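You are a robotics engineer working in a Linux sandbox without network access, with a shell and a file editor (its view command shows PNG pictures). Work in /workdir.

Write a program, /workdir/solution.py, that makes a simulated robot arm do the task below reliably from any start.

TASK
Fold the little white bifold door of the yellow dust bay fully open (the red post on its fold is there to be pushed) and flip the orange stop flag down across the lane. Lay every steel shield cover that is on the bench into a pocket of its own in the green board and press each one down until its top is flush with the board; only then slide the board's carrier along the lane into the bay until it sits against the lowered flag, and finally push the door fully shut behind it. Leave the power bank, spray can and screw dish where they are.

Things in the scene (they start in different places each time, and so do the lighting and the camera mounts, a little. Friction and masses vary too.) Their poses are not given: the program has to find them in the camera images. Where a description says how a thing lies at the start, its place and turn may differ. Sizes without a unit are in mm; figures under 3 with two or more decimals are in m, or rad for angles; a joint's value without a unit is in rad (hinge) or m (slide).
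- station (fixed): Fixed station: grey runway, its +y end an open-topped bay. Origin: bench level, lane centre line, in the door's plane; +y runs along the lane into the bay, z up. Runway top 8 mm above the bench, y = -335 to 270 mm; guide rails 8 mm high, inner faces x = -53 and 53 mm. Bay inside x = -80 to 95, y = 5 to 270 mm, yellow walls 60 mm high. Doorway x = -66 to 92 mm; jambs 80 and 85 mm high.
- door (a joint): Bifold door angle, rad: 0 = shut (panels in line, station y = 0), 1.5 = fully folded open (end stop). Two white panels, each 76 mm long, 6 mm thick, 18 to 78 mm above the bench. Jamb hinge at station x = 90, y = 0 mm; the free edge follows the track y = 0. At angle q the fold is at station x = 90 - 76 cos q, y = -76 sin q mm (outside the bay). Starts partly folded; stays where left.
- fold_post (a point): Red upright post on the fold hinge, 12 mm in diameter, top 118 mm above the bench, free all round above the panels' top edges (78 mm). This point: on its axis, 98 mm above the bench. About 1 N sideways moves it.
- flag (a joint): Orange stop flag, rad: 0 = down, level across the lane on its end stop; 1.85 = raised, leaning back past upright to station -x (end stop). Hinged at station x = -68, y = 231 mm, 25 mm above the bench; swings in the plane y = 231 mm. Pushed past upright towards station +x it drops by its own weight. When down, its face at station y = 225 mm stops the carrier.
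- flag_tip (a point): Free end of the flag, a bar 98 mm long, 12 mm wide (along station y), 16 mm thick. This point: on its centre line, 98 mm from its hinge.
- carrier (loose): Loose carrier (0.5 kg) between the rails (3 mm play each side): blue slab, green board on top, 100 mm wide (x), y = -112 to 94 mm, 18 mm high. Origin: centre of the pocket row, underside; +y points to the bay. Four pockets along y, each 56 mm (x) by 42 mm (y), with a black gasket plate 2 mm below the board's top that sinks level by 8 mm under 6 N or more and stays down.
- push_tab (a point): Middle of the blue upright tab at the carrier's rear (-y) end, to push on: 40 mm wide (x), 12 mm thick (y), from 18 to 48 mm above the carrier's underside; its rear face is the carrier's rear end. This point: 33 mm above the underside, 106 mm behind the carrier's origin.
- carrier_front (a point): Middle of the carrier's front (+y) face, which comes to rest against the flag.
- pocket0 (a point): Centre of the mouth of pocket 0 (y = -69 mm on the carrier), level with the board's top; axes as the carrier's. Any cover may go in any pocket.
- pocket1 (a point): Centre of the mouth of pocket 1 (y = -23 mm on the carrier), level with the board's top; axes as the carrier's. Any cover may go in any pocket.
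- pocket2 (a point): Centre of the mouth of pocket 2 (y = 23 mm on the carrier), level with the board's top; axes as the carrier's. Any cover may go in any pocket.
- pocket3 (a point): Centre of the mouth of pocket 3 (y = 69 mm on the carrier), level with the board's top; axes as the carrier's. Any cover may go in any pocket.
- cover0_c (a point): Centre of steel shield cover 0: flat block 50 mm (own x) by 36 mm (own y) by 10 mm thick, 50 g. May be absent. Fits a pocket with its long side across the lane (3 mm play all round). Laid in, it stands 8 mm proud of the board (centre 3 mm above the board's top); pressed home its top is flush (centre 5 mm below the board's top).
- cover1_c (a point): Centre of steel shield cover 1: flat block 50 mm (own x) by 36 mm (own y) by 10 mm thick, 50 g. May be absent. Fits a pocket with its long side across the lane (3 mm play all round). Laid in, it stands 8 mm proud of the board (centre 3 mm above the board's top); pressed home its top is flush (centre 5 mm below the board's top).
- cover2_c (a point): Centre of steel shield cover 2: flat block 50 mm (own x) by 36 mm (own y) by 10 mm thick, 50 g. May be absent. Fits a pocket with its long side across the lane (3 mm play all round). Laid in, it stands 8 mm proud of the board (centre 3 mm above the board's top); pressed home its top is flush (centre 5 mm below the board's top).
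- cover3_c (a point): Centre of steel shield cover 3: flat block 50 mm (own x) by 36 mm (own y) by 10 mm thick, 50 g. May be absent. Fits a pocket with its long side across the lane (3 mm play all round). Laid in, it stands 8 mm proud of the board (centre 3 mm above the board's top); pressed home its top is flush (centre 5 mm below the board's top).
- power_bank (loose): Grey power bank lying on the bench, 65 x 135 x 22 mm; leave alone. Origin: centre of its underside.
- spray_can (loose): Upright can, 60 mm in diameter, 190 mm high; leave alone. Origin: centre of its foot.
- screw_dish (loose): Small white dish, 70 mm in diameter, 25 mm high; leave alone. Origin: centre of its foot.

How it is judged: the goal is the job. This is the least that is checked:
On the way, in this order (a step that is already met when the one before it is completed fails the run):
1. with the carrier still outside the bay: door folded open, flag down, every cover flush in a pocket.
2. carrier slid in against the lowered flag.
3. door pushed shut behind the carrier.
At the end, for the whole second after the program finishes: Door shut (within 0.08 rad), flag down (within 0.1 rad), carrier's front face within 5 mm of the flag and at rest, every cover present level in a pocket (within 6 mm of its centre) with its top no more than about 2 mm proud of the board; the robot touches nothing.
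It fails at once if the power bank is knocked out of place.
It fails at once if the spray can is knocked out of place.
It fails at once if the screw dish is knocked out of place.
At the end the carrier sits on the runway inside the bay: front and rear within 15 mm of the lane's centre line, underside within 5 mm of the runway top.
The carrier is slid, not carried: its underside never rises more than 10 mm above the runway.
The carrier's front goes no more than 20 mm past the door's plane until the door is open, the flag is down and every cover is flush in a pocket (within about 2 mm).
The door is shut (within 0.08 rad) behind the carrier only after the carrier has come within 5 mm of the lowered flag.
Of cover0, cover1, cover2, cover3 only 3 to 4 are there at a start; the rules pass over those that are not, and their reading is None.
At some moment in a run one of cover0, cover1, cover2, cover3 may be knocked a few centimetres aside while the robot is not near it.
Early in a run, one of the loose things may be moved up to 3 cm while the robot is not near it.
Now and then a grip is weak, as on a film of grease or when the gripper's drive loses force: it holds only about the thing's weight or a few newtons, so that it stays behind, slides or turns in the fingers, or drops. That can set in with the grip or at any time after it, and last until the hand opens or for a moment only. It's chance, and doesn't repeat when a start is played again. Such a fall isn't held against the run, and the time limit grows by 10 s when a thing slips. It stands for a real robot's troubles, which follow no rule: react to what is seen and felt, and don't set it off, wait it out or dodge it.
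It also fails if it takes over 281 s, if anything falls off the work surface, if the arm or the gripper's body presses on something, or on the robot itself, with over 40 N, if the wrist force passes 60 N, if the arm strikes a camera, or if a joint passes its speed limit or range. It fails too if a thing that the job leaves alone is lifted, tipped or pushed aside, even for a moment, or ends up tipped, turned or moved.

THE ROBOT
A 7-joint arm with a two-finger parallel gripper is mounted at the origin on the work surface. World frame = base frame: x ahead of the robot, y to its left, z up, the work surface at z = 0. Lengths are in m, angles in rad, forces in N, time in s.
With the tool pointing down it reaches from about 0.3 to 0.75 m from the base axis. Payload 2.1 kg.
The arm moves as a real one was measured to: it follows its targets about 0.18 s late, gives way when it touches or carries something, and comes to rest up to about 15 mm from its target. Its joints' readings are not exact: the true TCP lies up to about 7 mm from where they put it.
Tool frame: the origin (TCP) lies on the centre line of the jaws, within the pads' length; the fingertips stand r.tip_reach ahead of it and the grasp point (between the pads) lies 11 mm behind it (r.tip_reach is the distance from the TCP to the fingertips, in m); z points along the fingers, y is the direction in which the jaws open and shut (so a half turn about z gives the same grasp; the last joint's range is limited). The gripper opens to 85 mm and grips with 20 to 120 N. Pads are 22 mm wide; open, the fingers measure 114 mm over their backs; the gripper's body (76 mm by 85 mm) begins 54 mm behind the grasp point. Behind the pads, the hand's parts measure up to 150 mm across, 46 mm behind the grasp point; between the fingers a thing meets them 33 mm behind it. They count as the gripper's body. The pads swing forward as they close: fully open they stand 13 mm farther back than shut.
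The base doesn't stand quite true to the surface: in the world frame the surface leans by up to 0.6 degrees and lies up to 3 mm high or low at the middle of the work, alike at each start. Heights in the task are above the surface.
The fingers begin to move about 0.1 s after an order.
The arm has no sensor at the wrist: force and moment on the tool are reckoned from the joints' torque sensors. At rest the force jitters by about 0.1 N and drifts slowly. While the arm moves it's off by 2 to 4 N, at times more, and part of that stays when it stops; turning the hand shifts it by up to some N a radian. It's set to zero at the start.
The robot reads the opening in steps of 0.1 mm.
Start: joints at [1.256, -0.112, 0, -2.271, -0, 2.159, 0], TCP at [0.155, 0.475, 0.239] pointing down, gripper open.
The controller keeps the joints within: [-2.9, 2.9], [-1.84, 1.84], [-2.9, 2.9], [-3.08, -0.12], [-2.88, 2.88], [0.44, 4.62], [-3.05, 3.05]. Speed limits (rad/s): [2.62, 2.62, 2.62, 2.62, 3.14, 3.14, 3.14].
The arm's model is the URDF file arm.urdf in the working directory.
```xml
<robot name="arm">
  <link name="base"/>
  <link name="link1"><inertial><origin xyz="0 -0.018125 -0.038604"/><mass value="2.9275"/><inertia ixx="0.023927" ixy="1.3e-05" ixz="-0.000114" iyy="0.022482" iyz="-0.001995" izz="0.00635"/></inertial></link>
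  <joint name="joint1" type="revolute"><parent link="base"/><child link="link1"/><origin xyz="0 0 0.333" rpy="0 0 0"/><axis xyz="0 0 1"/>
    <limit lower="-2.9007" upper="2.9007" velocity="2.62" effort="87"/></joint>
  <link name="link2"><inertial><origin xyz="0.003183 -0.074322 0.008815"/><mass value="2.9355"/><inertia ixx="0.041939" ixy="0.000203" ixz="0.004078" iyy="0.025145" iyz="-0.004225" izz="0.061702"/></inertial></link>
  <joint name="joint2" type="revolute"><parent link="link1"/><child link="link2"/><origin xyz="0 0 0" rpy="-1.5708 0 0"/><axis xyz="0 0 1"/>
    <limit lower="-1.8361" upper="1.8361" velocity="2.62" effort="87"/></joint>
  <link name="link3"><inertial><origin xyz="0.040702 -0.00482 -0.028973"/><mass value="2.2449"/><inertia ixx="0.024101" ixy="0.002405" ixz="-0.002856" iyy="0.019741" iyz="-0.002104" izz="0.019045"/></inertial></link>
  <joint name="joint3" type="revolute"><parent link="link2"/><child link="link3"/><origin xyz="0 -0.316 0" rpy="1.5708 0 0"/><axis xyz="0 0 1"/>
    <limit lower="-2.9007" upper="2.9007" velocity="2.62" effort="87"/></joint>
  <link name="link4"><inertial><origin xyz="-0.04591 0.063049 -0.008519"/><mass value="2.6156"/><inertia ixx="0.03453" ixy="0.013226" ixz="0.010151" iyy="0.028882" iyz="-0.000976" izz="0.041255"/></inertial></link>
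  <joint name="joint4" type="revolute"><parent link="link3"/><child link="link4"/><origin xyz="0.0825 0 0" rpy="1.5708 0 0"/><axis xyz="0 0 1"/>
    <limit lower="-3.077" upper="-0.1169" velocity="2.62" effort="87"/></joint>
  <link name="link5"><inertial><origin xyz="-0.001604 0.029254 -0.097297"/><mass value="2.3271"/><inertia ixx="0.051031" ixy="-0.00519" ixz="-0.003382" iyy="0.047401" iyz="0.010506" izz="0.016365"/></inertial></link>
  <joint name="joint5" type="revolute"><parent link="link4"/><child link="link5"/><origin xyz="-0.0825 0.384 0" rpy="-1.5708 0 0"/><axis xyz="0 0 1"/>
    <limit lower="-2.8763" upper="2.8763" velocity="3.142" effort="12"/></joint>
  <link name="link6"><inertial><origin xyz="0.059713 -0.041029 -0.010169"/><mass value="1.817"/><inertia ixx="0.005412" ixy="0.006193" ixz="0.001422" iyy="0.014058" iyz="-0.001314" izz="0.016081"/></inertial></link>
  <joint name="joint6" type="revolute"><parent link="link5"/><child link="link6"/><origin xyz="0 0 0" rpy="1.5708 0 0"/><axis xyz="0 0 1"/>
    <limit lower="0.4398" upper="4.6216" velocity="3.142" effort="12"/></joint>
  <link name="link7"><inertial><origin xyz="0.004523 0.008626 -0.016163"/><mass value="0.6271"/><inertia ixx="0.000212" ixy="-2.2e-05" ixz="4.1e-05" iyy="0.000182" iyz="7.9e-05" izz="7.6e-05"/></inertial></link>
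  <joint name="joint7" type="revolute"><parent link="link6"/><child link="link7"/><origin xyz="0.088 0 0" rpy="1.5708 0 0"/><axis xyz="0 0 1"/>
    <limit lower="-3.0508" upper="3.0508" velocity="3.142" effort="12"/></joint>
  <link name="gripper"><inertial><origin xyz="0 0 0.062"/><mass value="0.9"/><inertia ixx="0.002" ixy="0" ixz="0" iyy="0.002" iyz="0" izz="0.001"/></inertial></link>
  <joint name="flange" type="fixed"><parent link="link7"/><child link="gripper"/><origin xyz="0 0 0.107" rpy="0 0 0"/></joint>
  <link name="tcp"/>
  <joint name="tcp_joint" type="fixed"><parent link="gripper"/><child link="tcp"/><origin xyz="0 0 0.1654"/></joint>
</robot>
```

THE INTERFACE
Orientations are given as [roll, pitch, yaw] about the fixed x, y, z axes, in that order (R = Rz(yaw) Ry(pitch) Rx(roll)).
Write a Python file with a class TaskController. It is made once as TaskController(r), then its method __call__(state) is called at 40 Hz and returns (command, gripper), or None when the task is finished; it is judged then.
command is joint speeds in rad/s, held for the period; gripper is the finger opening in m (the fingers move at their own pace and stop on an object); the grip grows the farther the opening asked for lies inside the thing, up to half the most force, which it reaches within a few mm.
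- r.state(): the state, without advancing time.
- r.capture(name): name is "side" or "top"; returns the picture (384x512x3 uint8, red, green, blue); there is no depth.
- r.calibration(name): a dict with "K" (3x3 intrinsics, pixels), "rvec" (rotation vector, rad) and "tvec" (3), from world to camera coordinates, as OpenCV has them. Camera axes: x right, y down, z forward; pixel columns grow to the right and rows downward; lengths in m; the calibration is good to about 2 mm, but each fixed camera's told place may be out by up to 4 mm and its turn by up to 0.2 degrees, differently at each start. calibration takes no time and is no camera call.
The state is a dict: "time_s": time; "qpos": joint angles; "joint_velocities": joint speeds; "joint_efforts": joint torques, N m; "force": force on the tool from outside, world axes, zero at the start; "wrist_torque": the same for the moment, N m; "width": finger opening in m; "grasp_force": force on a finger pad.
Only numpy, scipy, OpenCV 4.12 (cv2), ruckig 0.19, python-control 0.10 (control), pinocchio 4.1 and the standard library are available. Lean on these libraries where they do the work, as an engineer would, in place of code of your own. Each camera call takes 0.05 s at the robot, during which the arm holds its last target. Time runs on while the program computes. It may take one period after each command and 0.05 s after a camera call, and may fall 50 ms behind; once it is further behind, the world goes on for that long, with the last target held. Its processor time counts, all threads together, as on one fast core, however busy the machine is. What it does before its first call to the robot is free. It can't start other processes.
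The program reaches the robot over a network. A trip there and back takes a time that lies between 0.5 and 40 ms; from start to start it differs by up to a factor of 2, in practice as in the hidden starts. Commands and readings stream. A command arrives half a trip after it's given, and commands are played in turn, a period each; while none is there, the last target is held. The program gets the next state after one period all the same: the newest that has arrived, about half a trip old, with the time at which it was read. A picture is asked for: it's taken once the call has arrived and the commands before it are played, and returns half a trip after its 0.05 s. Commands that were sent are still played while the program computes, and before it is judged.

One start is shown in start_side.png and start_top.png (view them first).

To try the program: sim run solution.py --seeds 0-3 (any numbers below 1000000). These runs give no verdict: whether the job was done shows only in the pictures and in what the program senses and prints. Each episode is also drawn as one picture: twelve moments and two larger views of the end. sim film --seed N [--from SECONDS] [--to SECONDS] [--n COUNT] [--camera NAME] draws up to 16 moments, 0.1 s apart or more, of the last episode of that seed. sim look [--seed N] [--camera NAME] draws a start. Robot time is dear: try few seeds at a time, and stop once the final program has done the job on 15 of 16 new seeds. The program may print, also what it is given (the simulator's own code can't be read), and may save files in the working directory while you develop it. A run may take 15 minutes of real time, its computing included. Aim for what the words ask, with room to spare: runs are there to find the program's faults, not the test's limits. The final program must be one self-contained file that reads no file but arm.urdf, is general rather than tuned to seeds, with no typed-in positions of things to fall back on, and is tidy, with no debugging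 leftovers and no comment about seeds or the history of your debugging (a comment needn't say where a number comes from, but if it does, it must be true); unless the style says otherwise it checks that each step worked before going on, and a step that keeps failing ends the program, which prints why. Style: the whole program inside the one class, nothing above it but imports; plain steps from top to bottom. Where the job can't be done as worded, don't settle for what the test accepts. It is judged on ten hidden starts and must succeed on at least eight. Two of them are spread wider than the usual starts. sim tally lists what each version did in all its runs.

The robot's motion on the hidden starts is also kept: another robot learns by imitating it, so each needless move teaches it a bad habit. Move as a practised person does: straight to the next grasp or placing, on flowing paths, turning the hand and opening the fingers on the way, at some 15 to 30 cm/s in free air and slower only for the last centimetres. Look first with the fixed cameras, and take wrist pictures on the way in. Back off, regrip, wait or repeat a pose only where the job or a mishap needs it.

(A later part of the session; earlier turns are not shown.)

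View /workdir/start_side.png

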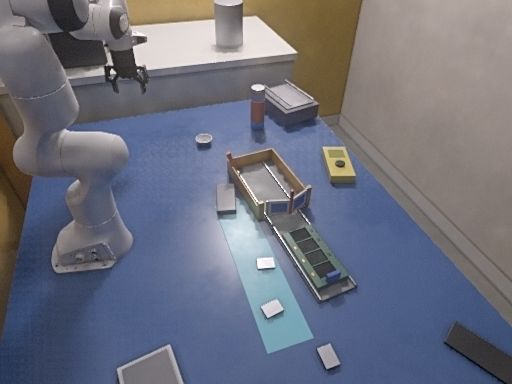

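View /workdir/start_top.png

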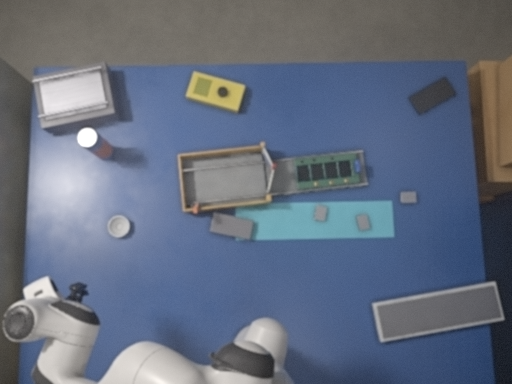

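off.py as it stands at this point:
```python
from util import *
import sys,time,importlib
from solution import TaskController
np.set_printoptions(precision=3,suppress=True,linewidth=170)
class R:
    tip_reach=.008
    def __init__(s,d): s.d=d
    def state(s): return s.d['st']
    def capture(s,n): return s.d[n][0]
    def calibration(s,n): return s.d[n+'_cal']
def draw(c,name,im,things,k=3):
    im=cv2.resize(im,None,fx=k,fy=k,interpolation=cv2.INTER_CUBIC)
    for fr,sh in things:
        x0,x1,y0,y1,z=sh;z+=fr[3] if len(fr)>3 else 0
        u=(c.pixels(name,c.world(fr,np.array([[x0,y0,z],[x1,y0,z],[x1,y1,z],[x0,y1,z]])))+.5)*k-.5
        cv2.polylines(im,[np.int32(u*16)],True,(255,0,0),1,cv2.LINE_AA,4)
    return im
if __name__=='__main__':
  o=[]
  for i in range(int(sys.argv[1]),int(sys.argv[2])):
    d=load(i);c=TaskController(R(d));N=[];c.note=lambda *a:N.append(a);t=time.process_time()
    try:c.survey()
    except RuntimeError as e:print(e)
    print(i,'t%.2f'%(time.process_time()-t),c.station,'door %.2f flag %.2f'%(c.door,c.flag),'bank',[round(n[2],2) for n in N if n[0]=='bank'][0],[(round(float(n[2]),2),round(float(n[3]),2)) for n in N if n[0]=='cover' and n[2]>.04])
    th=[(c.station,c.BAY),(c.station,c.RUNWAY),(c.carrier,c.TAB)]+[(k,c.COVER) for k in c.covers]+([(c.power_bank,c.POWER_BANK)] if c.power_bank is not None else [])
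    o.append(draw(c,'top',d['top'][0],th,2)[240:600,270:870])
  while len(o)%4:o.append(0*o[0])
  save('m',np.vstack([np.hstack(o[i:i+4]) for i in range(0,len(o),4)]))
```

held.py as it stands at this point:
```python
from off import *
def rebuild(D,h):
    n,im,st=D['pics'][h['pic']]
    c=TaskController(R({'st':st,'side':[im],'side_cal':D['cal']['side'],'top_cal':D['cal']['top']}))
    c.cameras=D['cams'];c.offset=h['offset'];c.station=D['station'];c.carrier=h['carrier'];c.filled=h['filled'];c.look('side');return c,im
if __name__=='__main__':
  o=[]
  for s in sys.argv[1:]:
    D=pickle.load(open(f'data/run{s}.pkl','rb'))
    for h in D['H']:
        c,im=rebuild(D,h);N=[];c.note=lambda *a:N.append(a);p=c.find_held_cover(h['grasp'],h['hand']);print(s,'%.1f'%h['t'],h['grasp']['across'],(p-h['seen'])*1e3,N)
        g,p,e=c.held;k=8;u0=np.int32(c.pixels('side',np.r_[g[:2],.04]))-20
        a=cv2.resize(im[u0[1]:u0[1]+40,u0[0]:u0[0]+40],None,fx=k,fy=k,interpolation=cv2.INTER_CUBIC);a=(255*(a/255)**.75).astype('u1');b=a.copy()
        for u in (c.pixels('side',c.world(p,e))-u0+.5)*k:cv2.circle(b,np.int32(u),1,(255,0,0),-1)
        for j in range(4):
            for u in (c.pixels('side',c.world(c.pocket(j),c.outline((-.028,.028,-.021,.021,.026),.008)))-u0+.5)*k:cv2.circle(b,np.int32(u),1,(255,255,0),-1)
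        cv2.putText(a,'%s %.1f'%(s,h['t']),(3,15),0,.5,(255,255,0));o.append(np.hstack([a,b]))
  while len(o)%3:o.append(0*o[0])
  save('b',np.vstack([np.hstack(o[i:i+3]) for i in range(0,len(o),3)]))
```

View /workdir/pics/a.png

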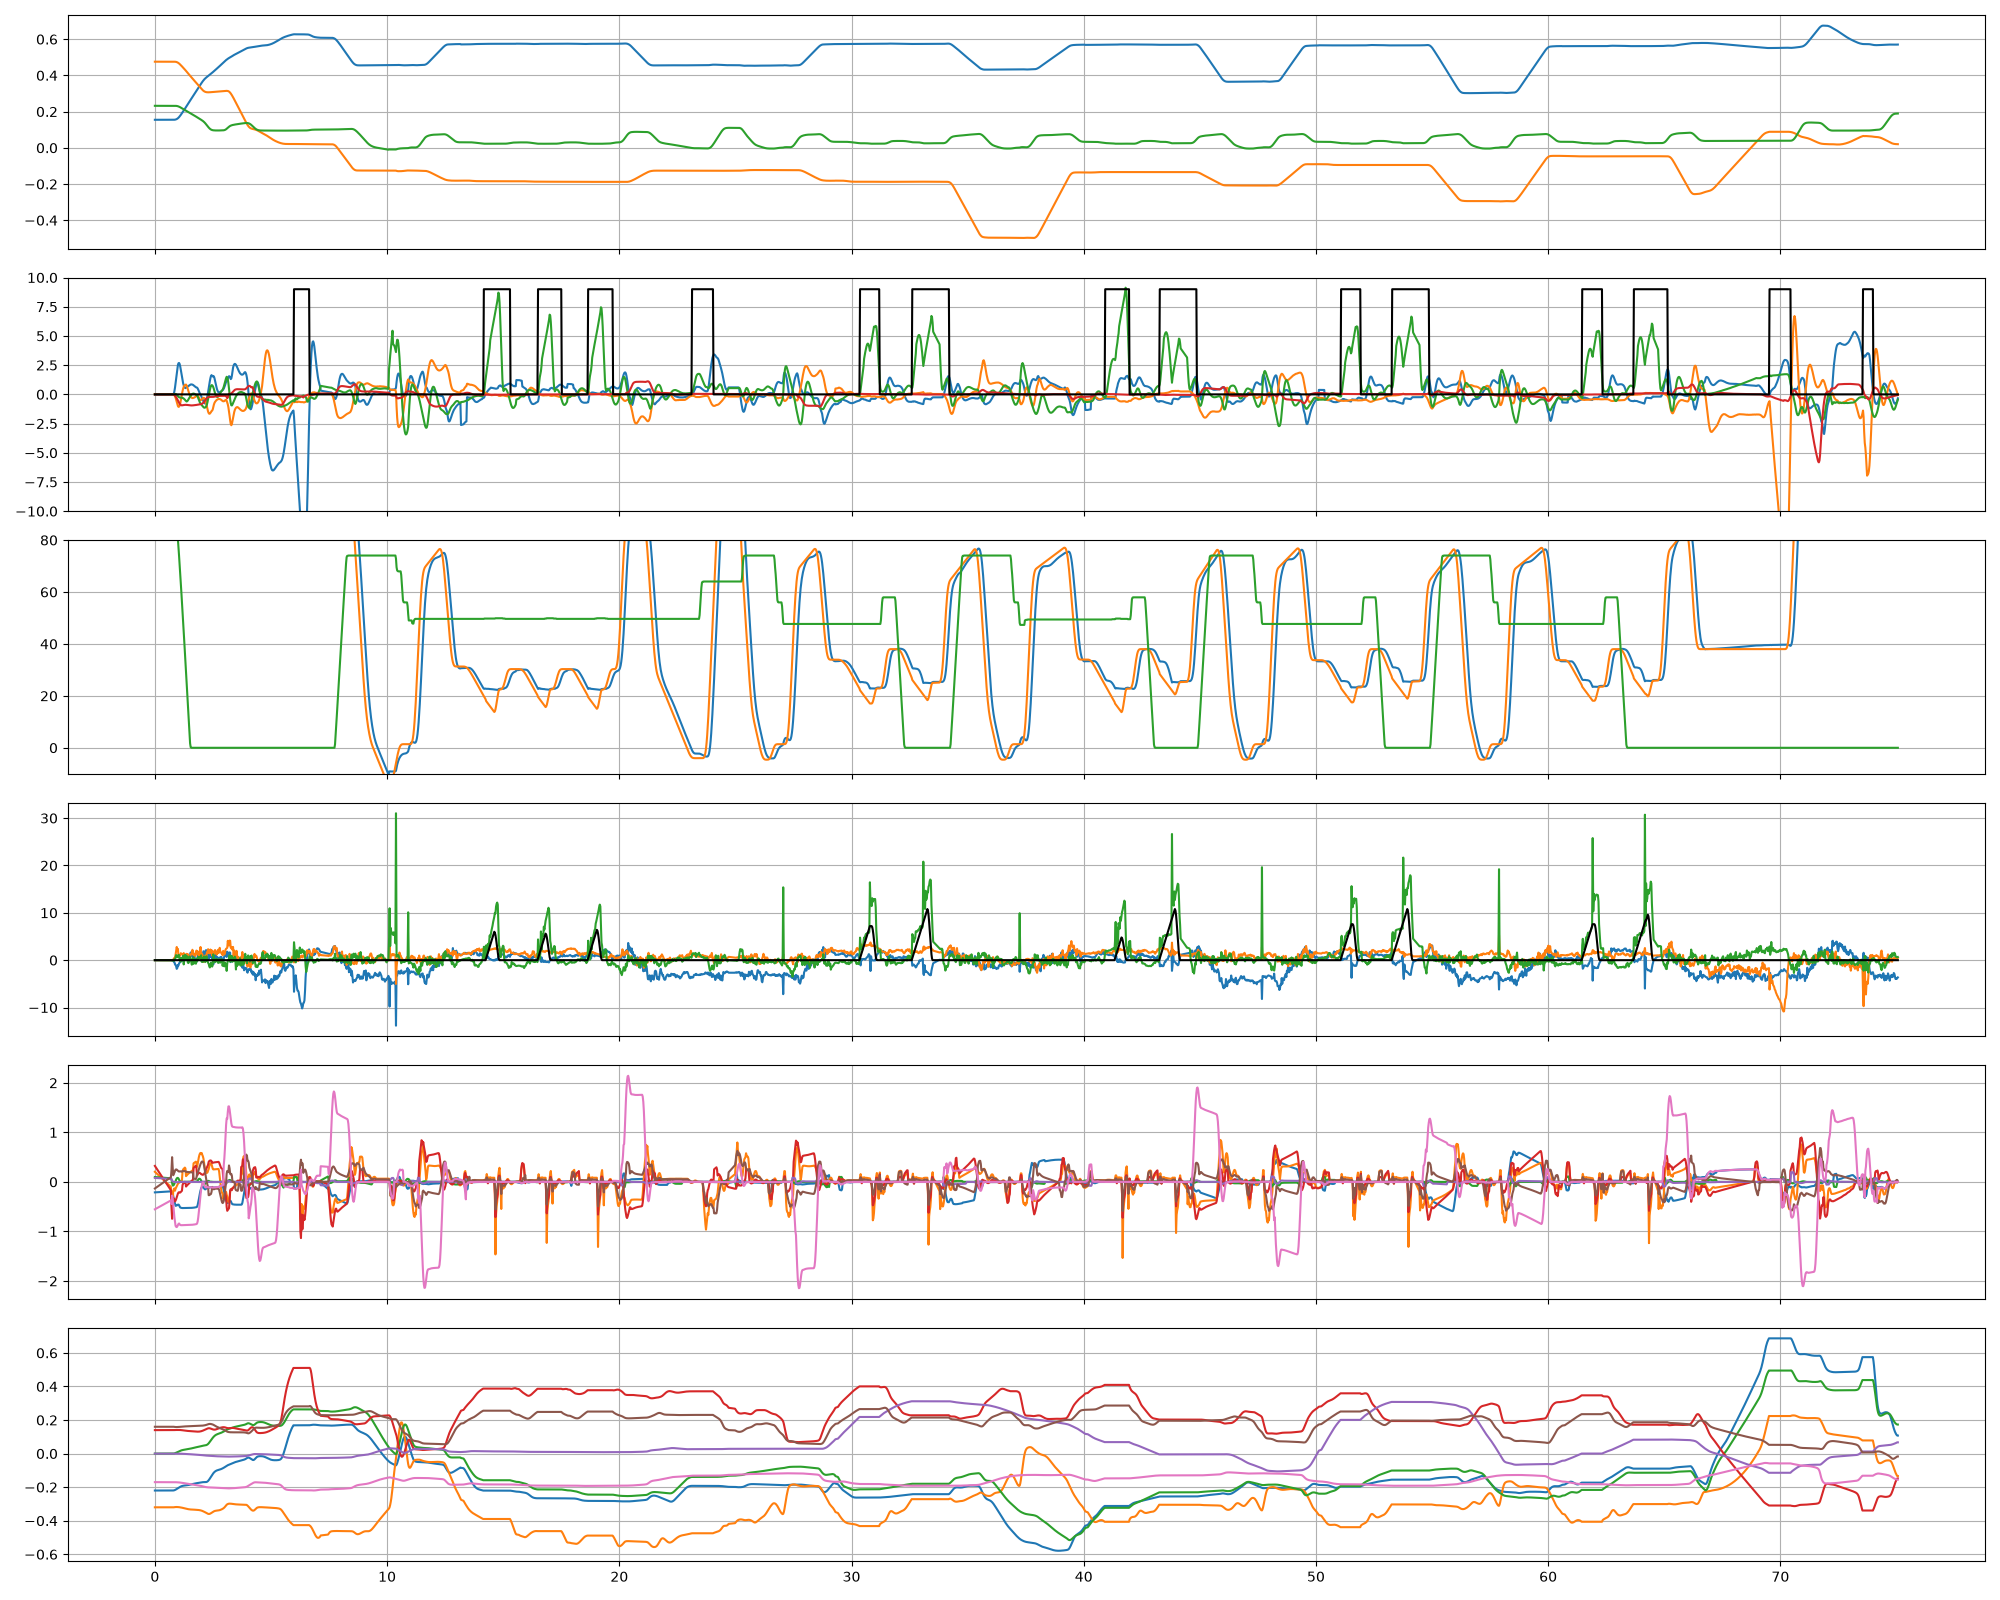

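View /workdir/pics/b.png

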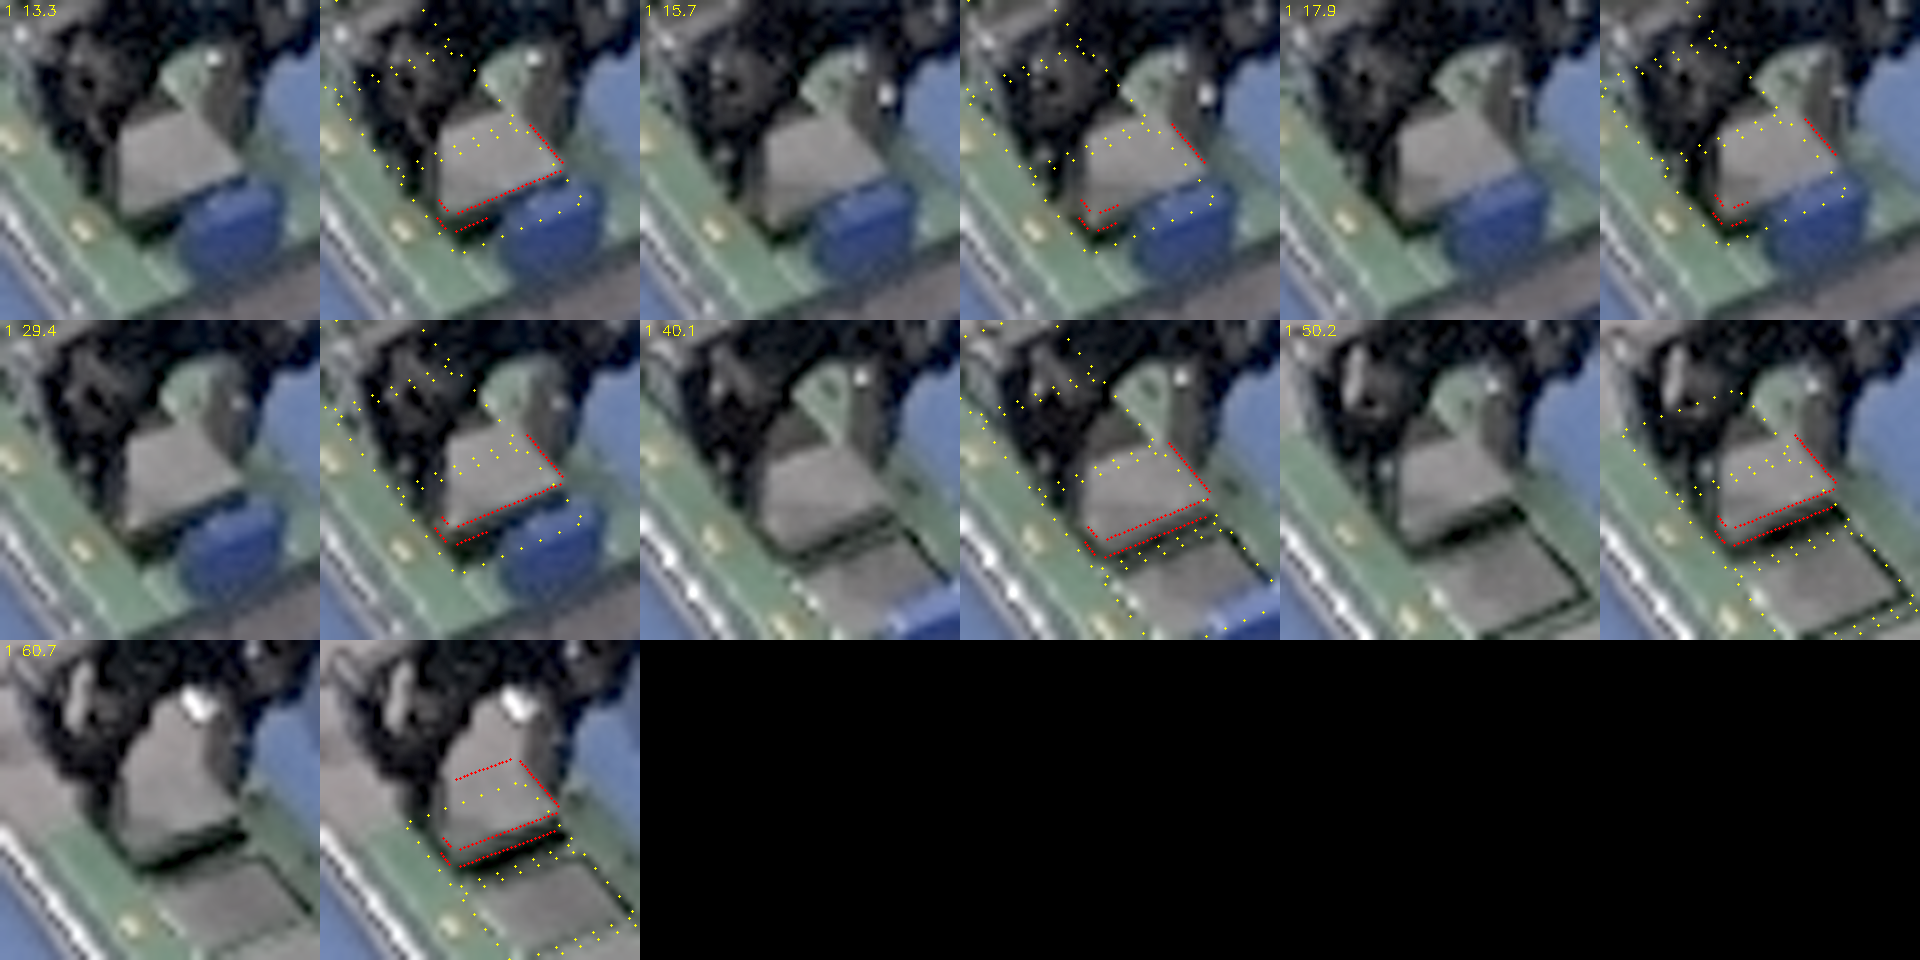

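```bash
cd /workdir; sim film --seed 1 --from 65 --to 75.5 --n 16; cat > end.py <<'E'
from off import *
o=[]
for s in sys.argv[1:]:
    D=pickle.load(open(f'data/run{s}.pkl','rb'));r=[]
    for n,im,st in D['pics'][-2:]:
        p=D['station'];cs,sn=np.cos(p[2]),np.sin(p[2]);k=.0007
        A=np.array([[cs,-sn,0,p[0]],[sn,cs,0,p[1]],[0,0,1,0],[0,0,0,1]])@np.array([[0,-k,.12],[-k,0,.3],[0,0,.026],[0,0,1]])
        a=cv2.warpPerspective(im,D['cams'][n]@A,(500,320),flags=cv2.INTER_CUBIC|cv2.WARP_INVERSE_MAP)
        for y in(.225,.019):cv2.line(a,(int((.3-y)/k),60),(int((.3-y)/k),110),(255,0,255))
        cv2.putText(a,s,(3,15),0,.5,(255,255,0));r.append(a)
    o.append(np.hstack(r))
if len(o)%2:o.append(0*o[0])
save('e',np.vstack([np.hstack(o[i:i+2]) for i in range(0,len(o),2)]))
E
python end.py 1; python - <<'E'
from off import *
from held import rebuild
D=pickle.load(open('data/run1.pkl','rb'))
for l in D['L']:
    t=l['time_s']
    if 70.8<t<72.1 and round(t*40)%4==0: print('%.2f'%t,l['hand'],l['goal'],l['qpos'][6].round(3),l['joint_velocities'][6].round(2),l['cmd'][6].round(2),l['force'],l['wrist_torque'])
    if 10.9<t<11.6 and round(t*40)%3==0 or 37.2<t<37.8 and round(t*40)%3==0: print('%.2f'%t,l['width'],l['grasp_force'])
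o=[]
for s,j in((1,3),(1,5),(0,1),(0,2)):
    D=pickle.load(open(f'data/run{s}.pkl','rb'));h=D['H'][j];c,im=rebuild(D,h)
    u0=np.int32(c.pixels('side',np.r_[h['hand'][:2],.06]))-30;k=8
    a=cv2.resize(im[u0[1]:u0[1]+60,u0[0]:u0[0]+60],None,fx=k,fy=k,interpolation=cv2.INTER_CUBIC);a=(255*(a/255)**.6).astype('u1')
    from itertools import product
    hand=h['hand']
    for b in c.hand_boxes(h['grasp']['across']):
        pts=np.array(list(product(*b.T)))+[0,0,hand[2]];u=(c.pixels('side',c.world(hand[[0,1,3]],pts))-u0+.5)*k
        cv2.polylines(a,[cv2.convexHull(np.int32(u))],True,(255,0,0))
    o.append(a)
save('b',np.hstack(o))
E
```

View /workdir/pics/e.png

View /workdir/pics/b.png

View /workdir/pics/film_27_1.png

```text
picture: /workdir/pics/part_1_1.png
10.96 0.049044 59.51046894304454
11.03 0.049044 59.47419349104166
11.11 0.047824 65.93820691108704
11.18 0.049409999999999996 18.409613370895386
11.26 0.049654 10.180479437112808
11.33 0.049654 9.277232140302658
11.41 0.049654 9.220599085092545
11.48 0.049654 9.208934605121613
11.56 0.049654 9.206709265708923
37.27 0.047335999999999996 61.92098871222697
37.34 0.047335999999999996 61.693300085607916
37.42 0.047335999999999996 60.961602022871375
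37.49 0.049166 20.461221635341644
37.57 0.049288 15.341691076755524
37.64 0.049409999999999996 14.738486856222153
37.72 0.049409999999999996 14.66714322566986
37.79 0.049409999999999996 14.655549824237823
70.81 [0.557 0.067 0.092 0.188] [0.56  0.06  0.129 0.283] -0.056 -0.53 -1.01 [-1.88   0.023 -1.222] [0.049 0.142 0.007]
70.91 [0.559 0.062 0.114 0.231] [0.57  0.056 0.138 0.398] -0.11 -0.59 -1.91 [-3.586  0.106  0.717] [0.038 0.115 0.03 ]
71.01 [0.563 0.058 0.131 0.303] [0.585 0.051 0.14  0.558] -0.189 -1.03 -2.06 [-3.209  0.12   2.   ] [0.047 0.13  0.022]
71.11 [0.573 0.055 0.138 0.429] [0.601 0.046 0.14  0.728] -0.322 -1.58 -1.83 [-3.253 -0.185  0.987] [0.056 0.131 0.021]
71.21 [0.588 0.052 0.14  0.587] [0.617 0.041 0.14  0.898] -0.488 -1.68 -1.84 [-2.107 -0.28  -0.82 ] [0.034 0.152 0.047]
71.31 [0.604 0.047 0.14  0.745] [0.633 0.035 0.14  1.068] -0.657 -1.69 -1.83 [-1.356 -0.145 -0.339] [0.012 0.091 0.028]
71.41 [0.62  0.041 0.139 0.903] [0.649 0.03  0.14  1.238] -0.827 -1.7 -1.82 [-1.628  0.351  0.044] [0.02  0.063 0.092]
71.51 [0.636 0.035 0.139 1.063] [0.665 0.025 0.14  1.403] -0.998 -1.71 -1.66 [-0.872  1.179 -0.566] [-0.015  0.08   0.129]
71.61 [0.653 0.029 0.139 1.224] [0.676 0.021 0.136 1.523] -1.169 -1.71 -0.54 [ 0.799  0.288 -0.307] [-0.012  0.016 -0.016]
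71.71 [0.667 0.025 0.137 1.388] [0.678 0.02  0.125 1.567] -1.34 -1.72 0.41 [1.922 0.511 0.874] [-0.019 -0.09  -0.022]
71.81 [0.675 0.022 0.131 1.521] [0.676 0.02  0.112 1.57 ] -1.479 -0.91 0.22 [1.776 1.718 1.574] [ 0.035 -0.142  0.028]
71.91 [0.675 0.021 0.12  1.566] [0.673 0.02  0.101 1.57 ] -1.529 -0.19 0.04 [1.124 1.574 2.184] [ 0.153 -0.069 -0.021]
72.01 [0.674 0.02  0.108 1.572] [0.666 0.02  0.097 1.568] -1.537 -0.02 0.39 [ 2.366  1.252 -0.515] [ 0.008 -0.082 -0.091]
```

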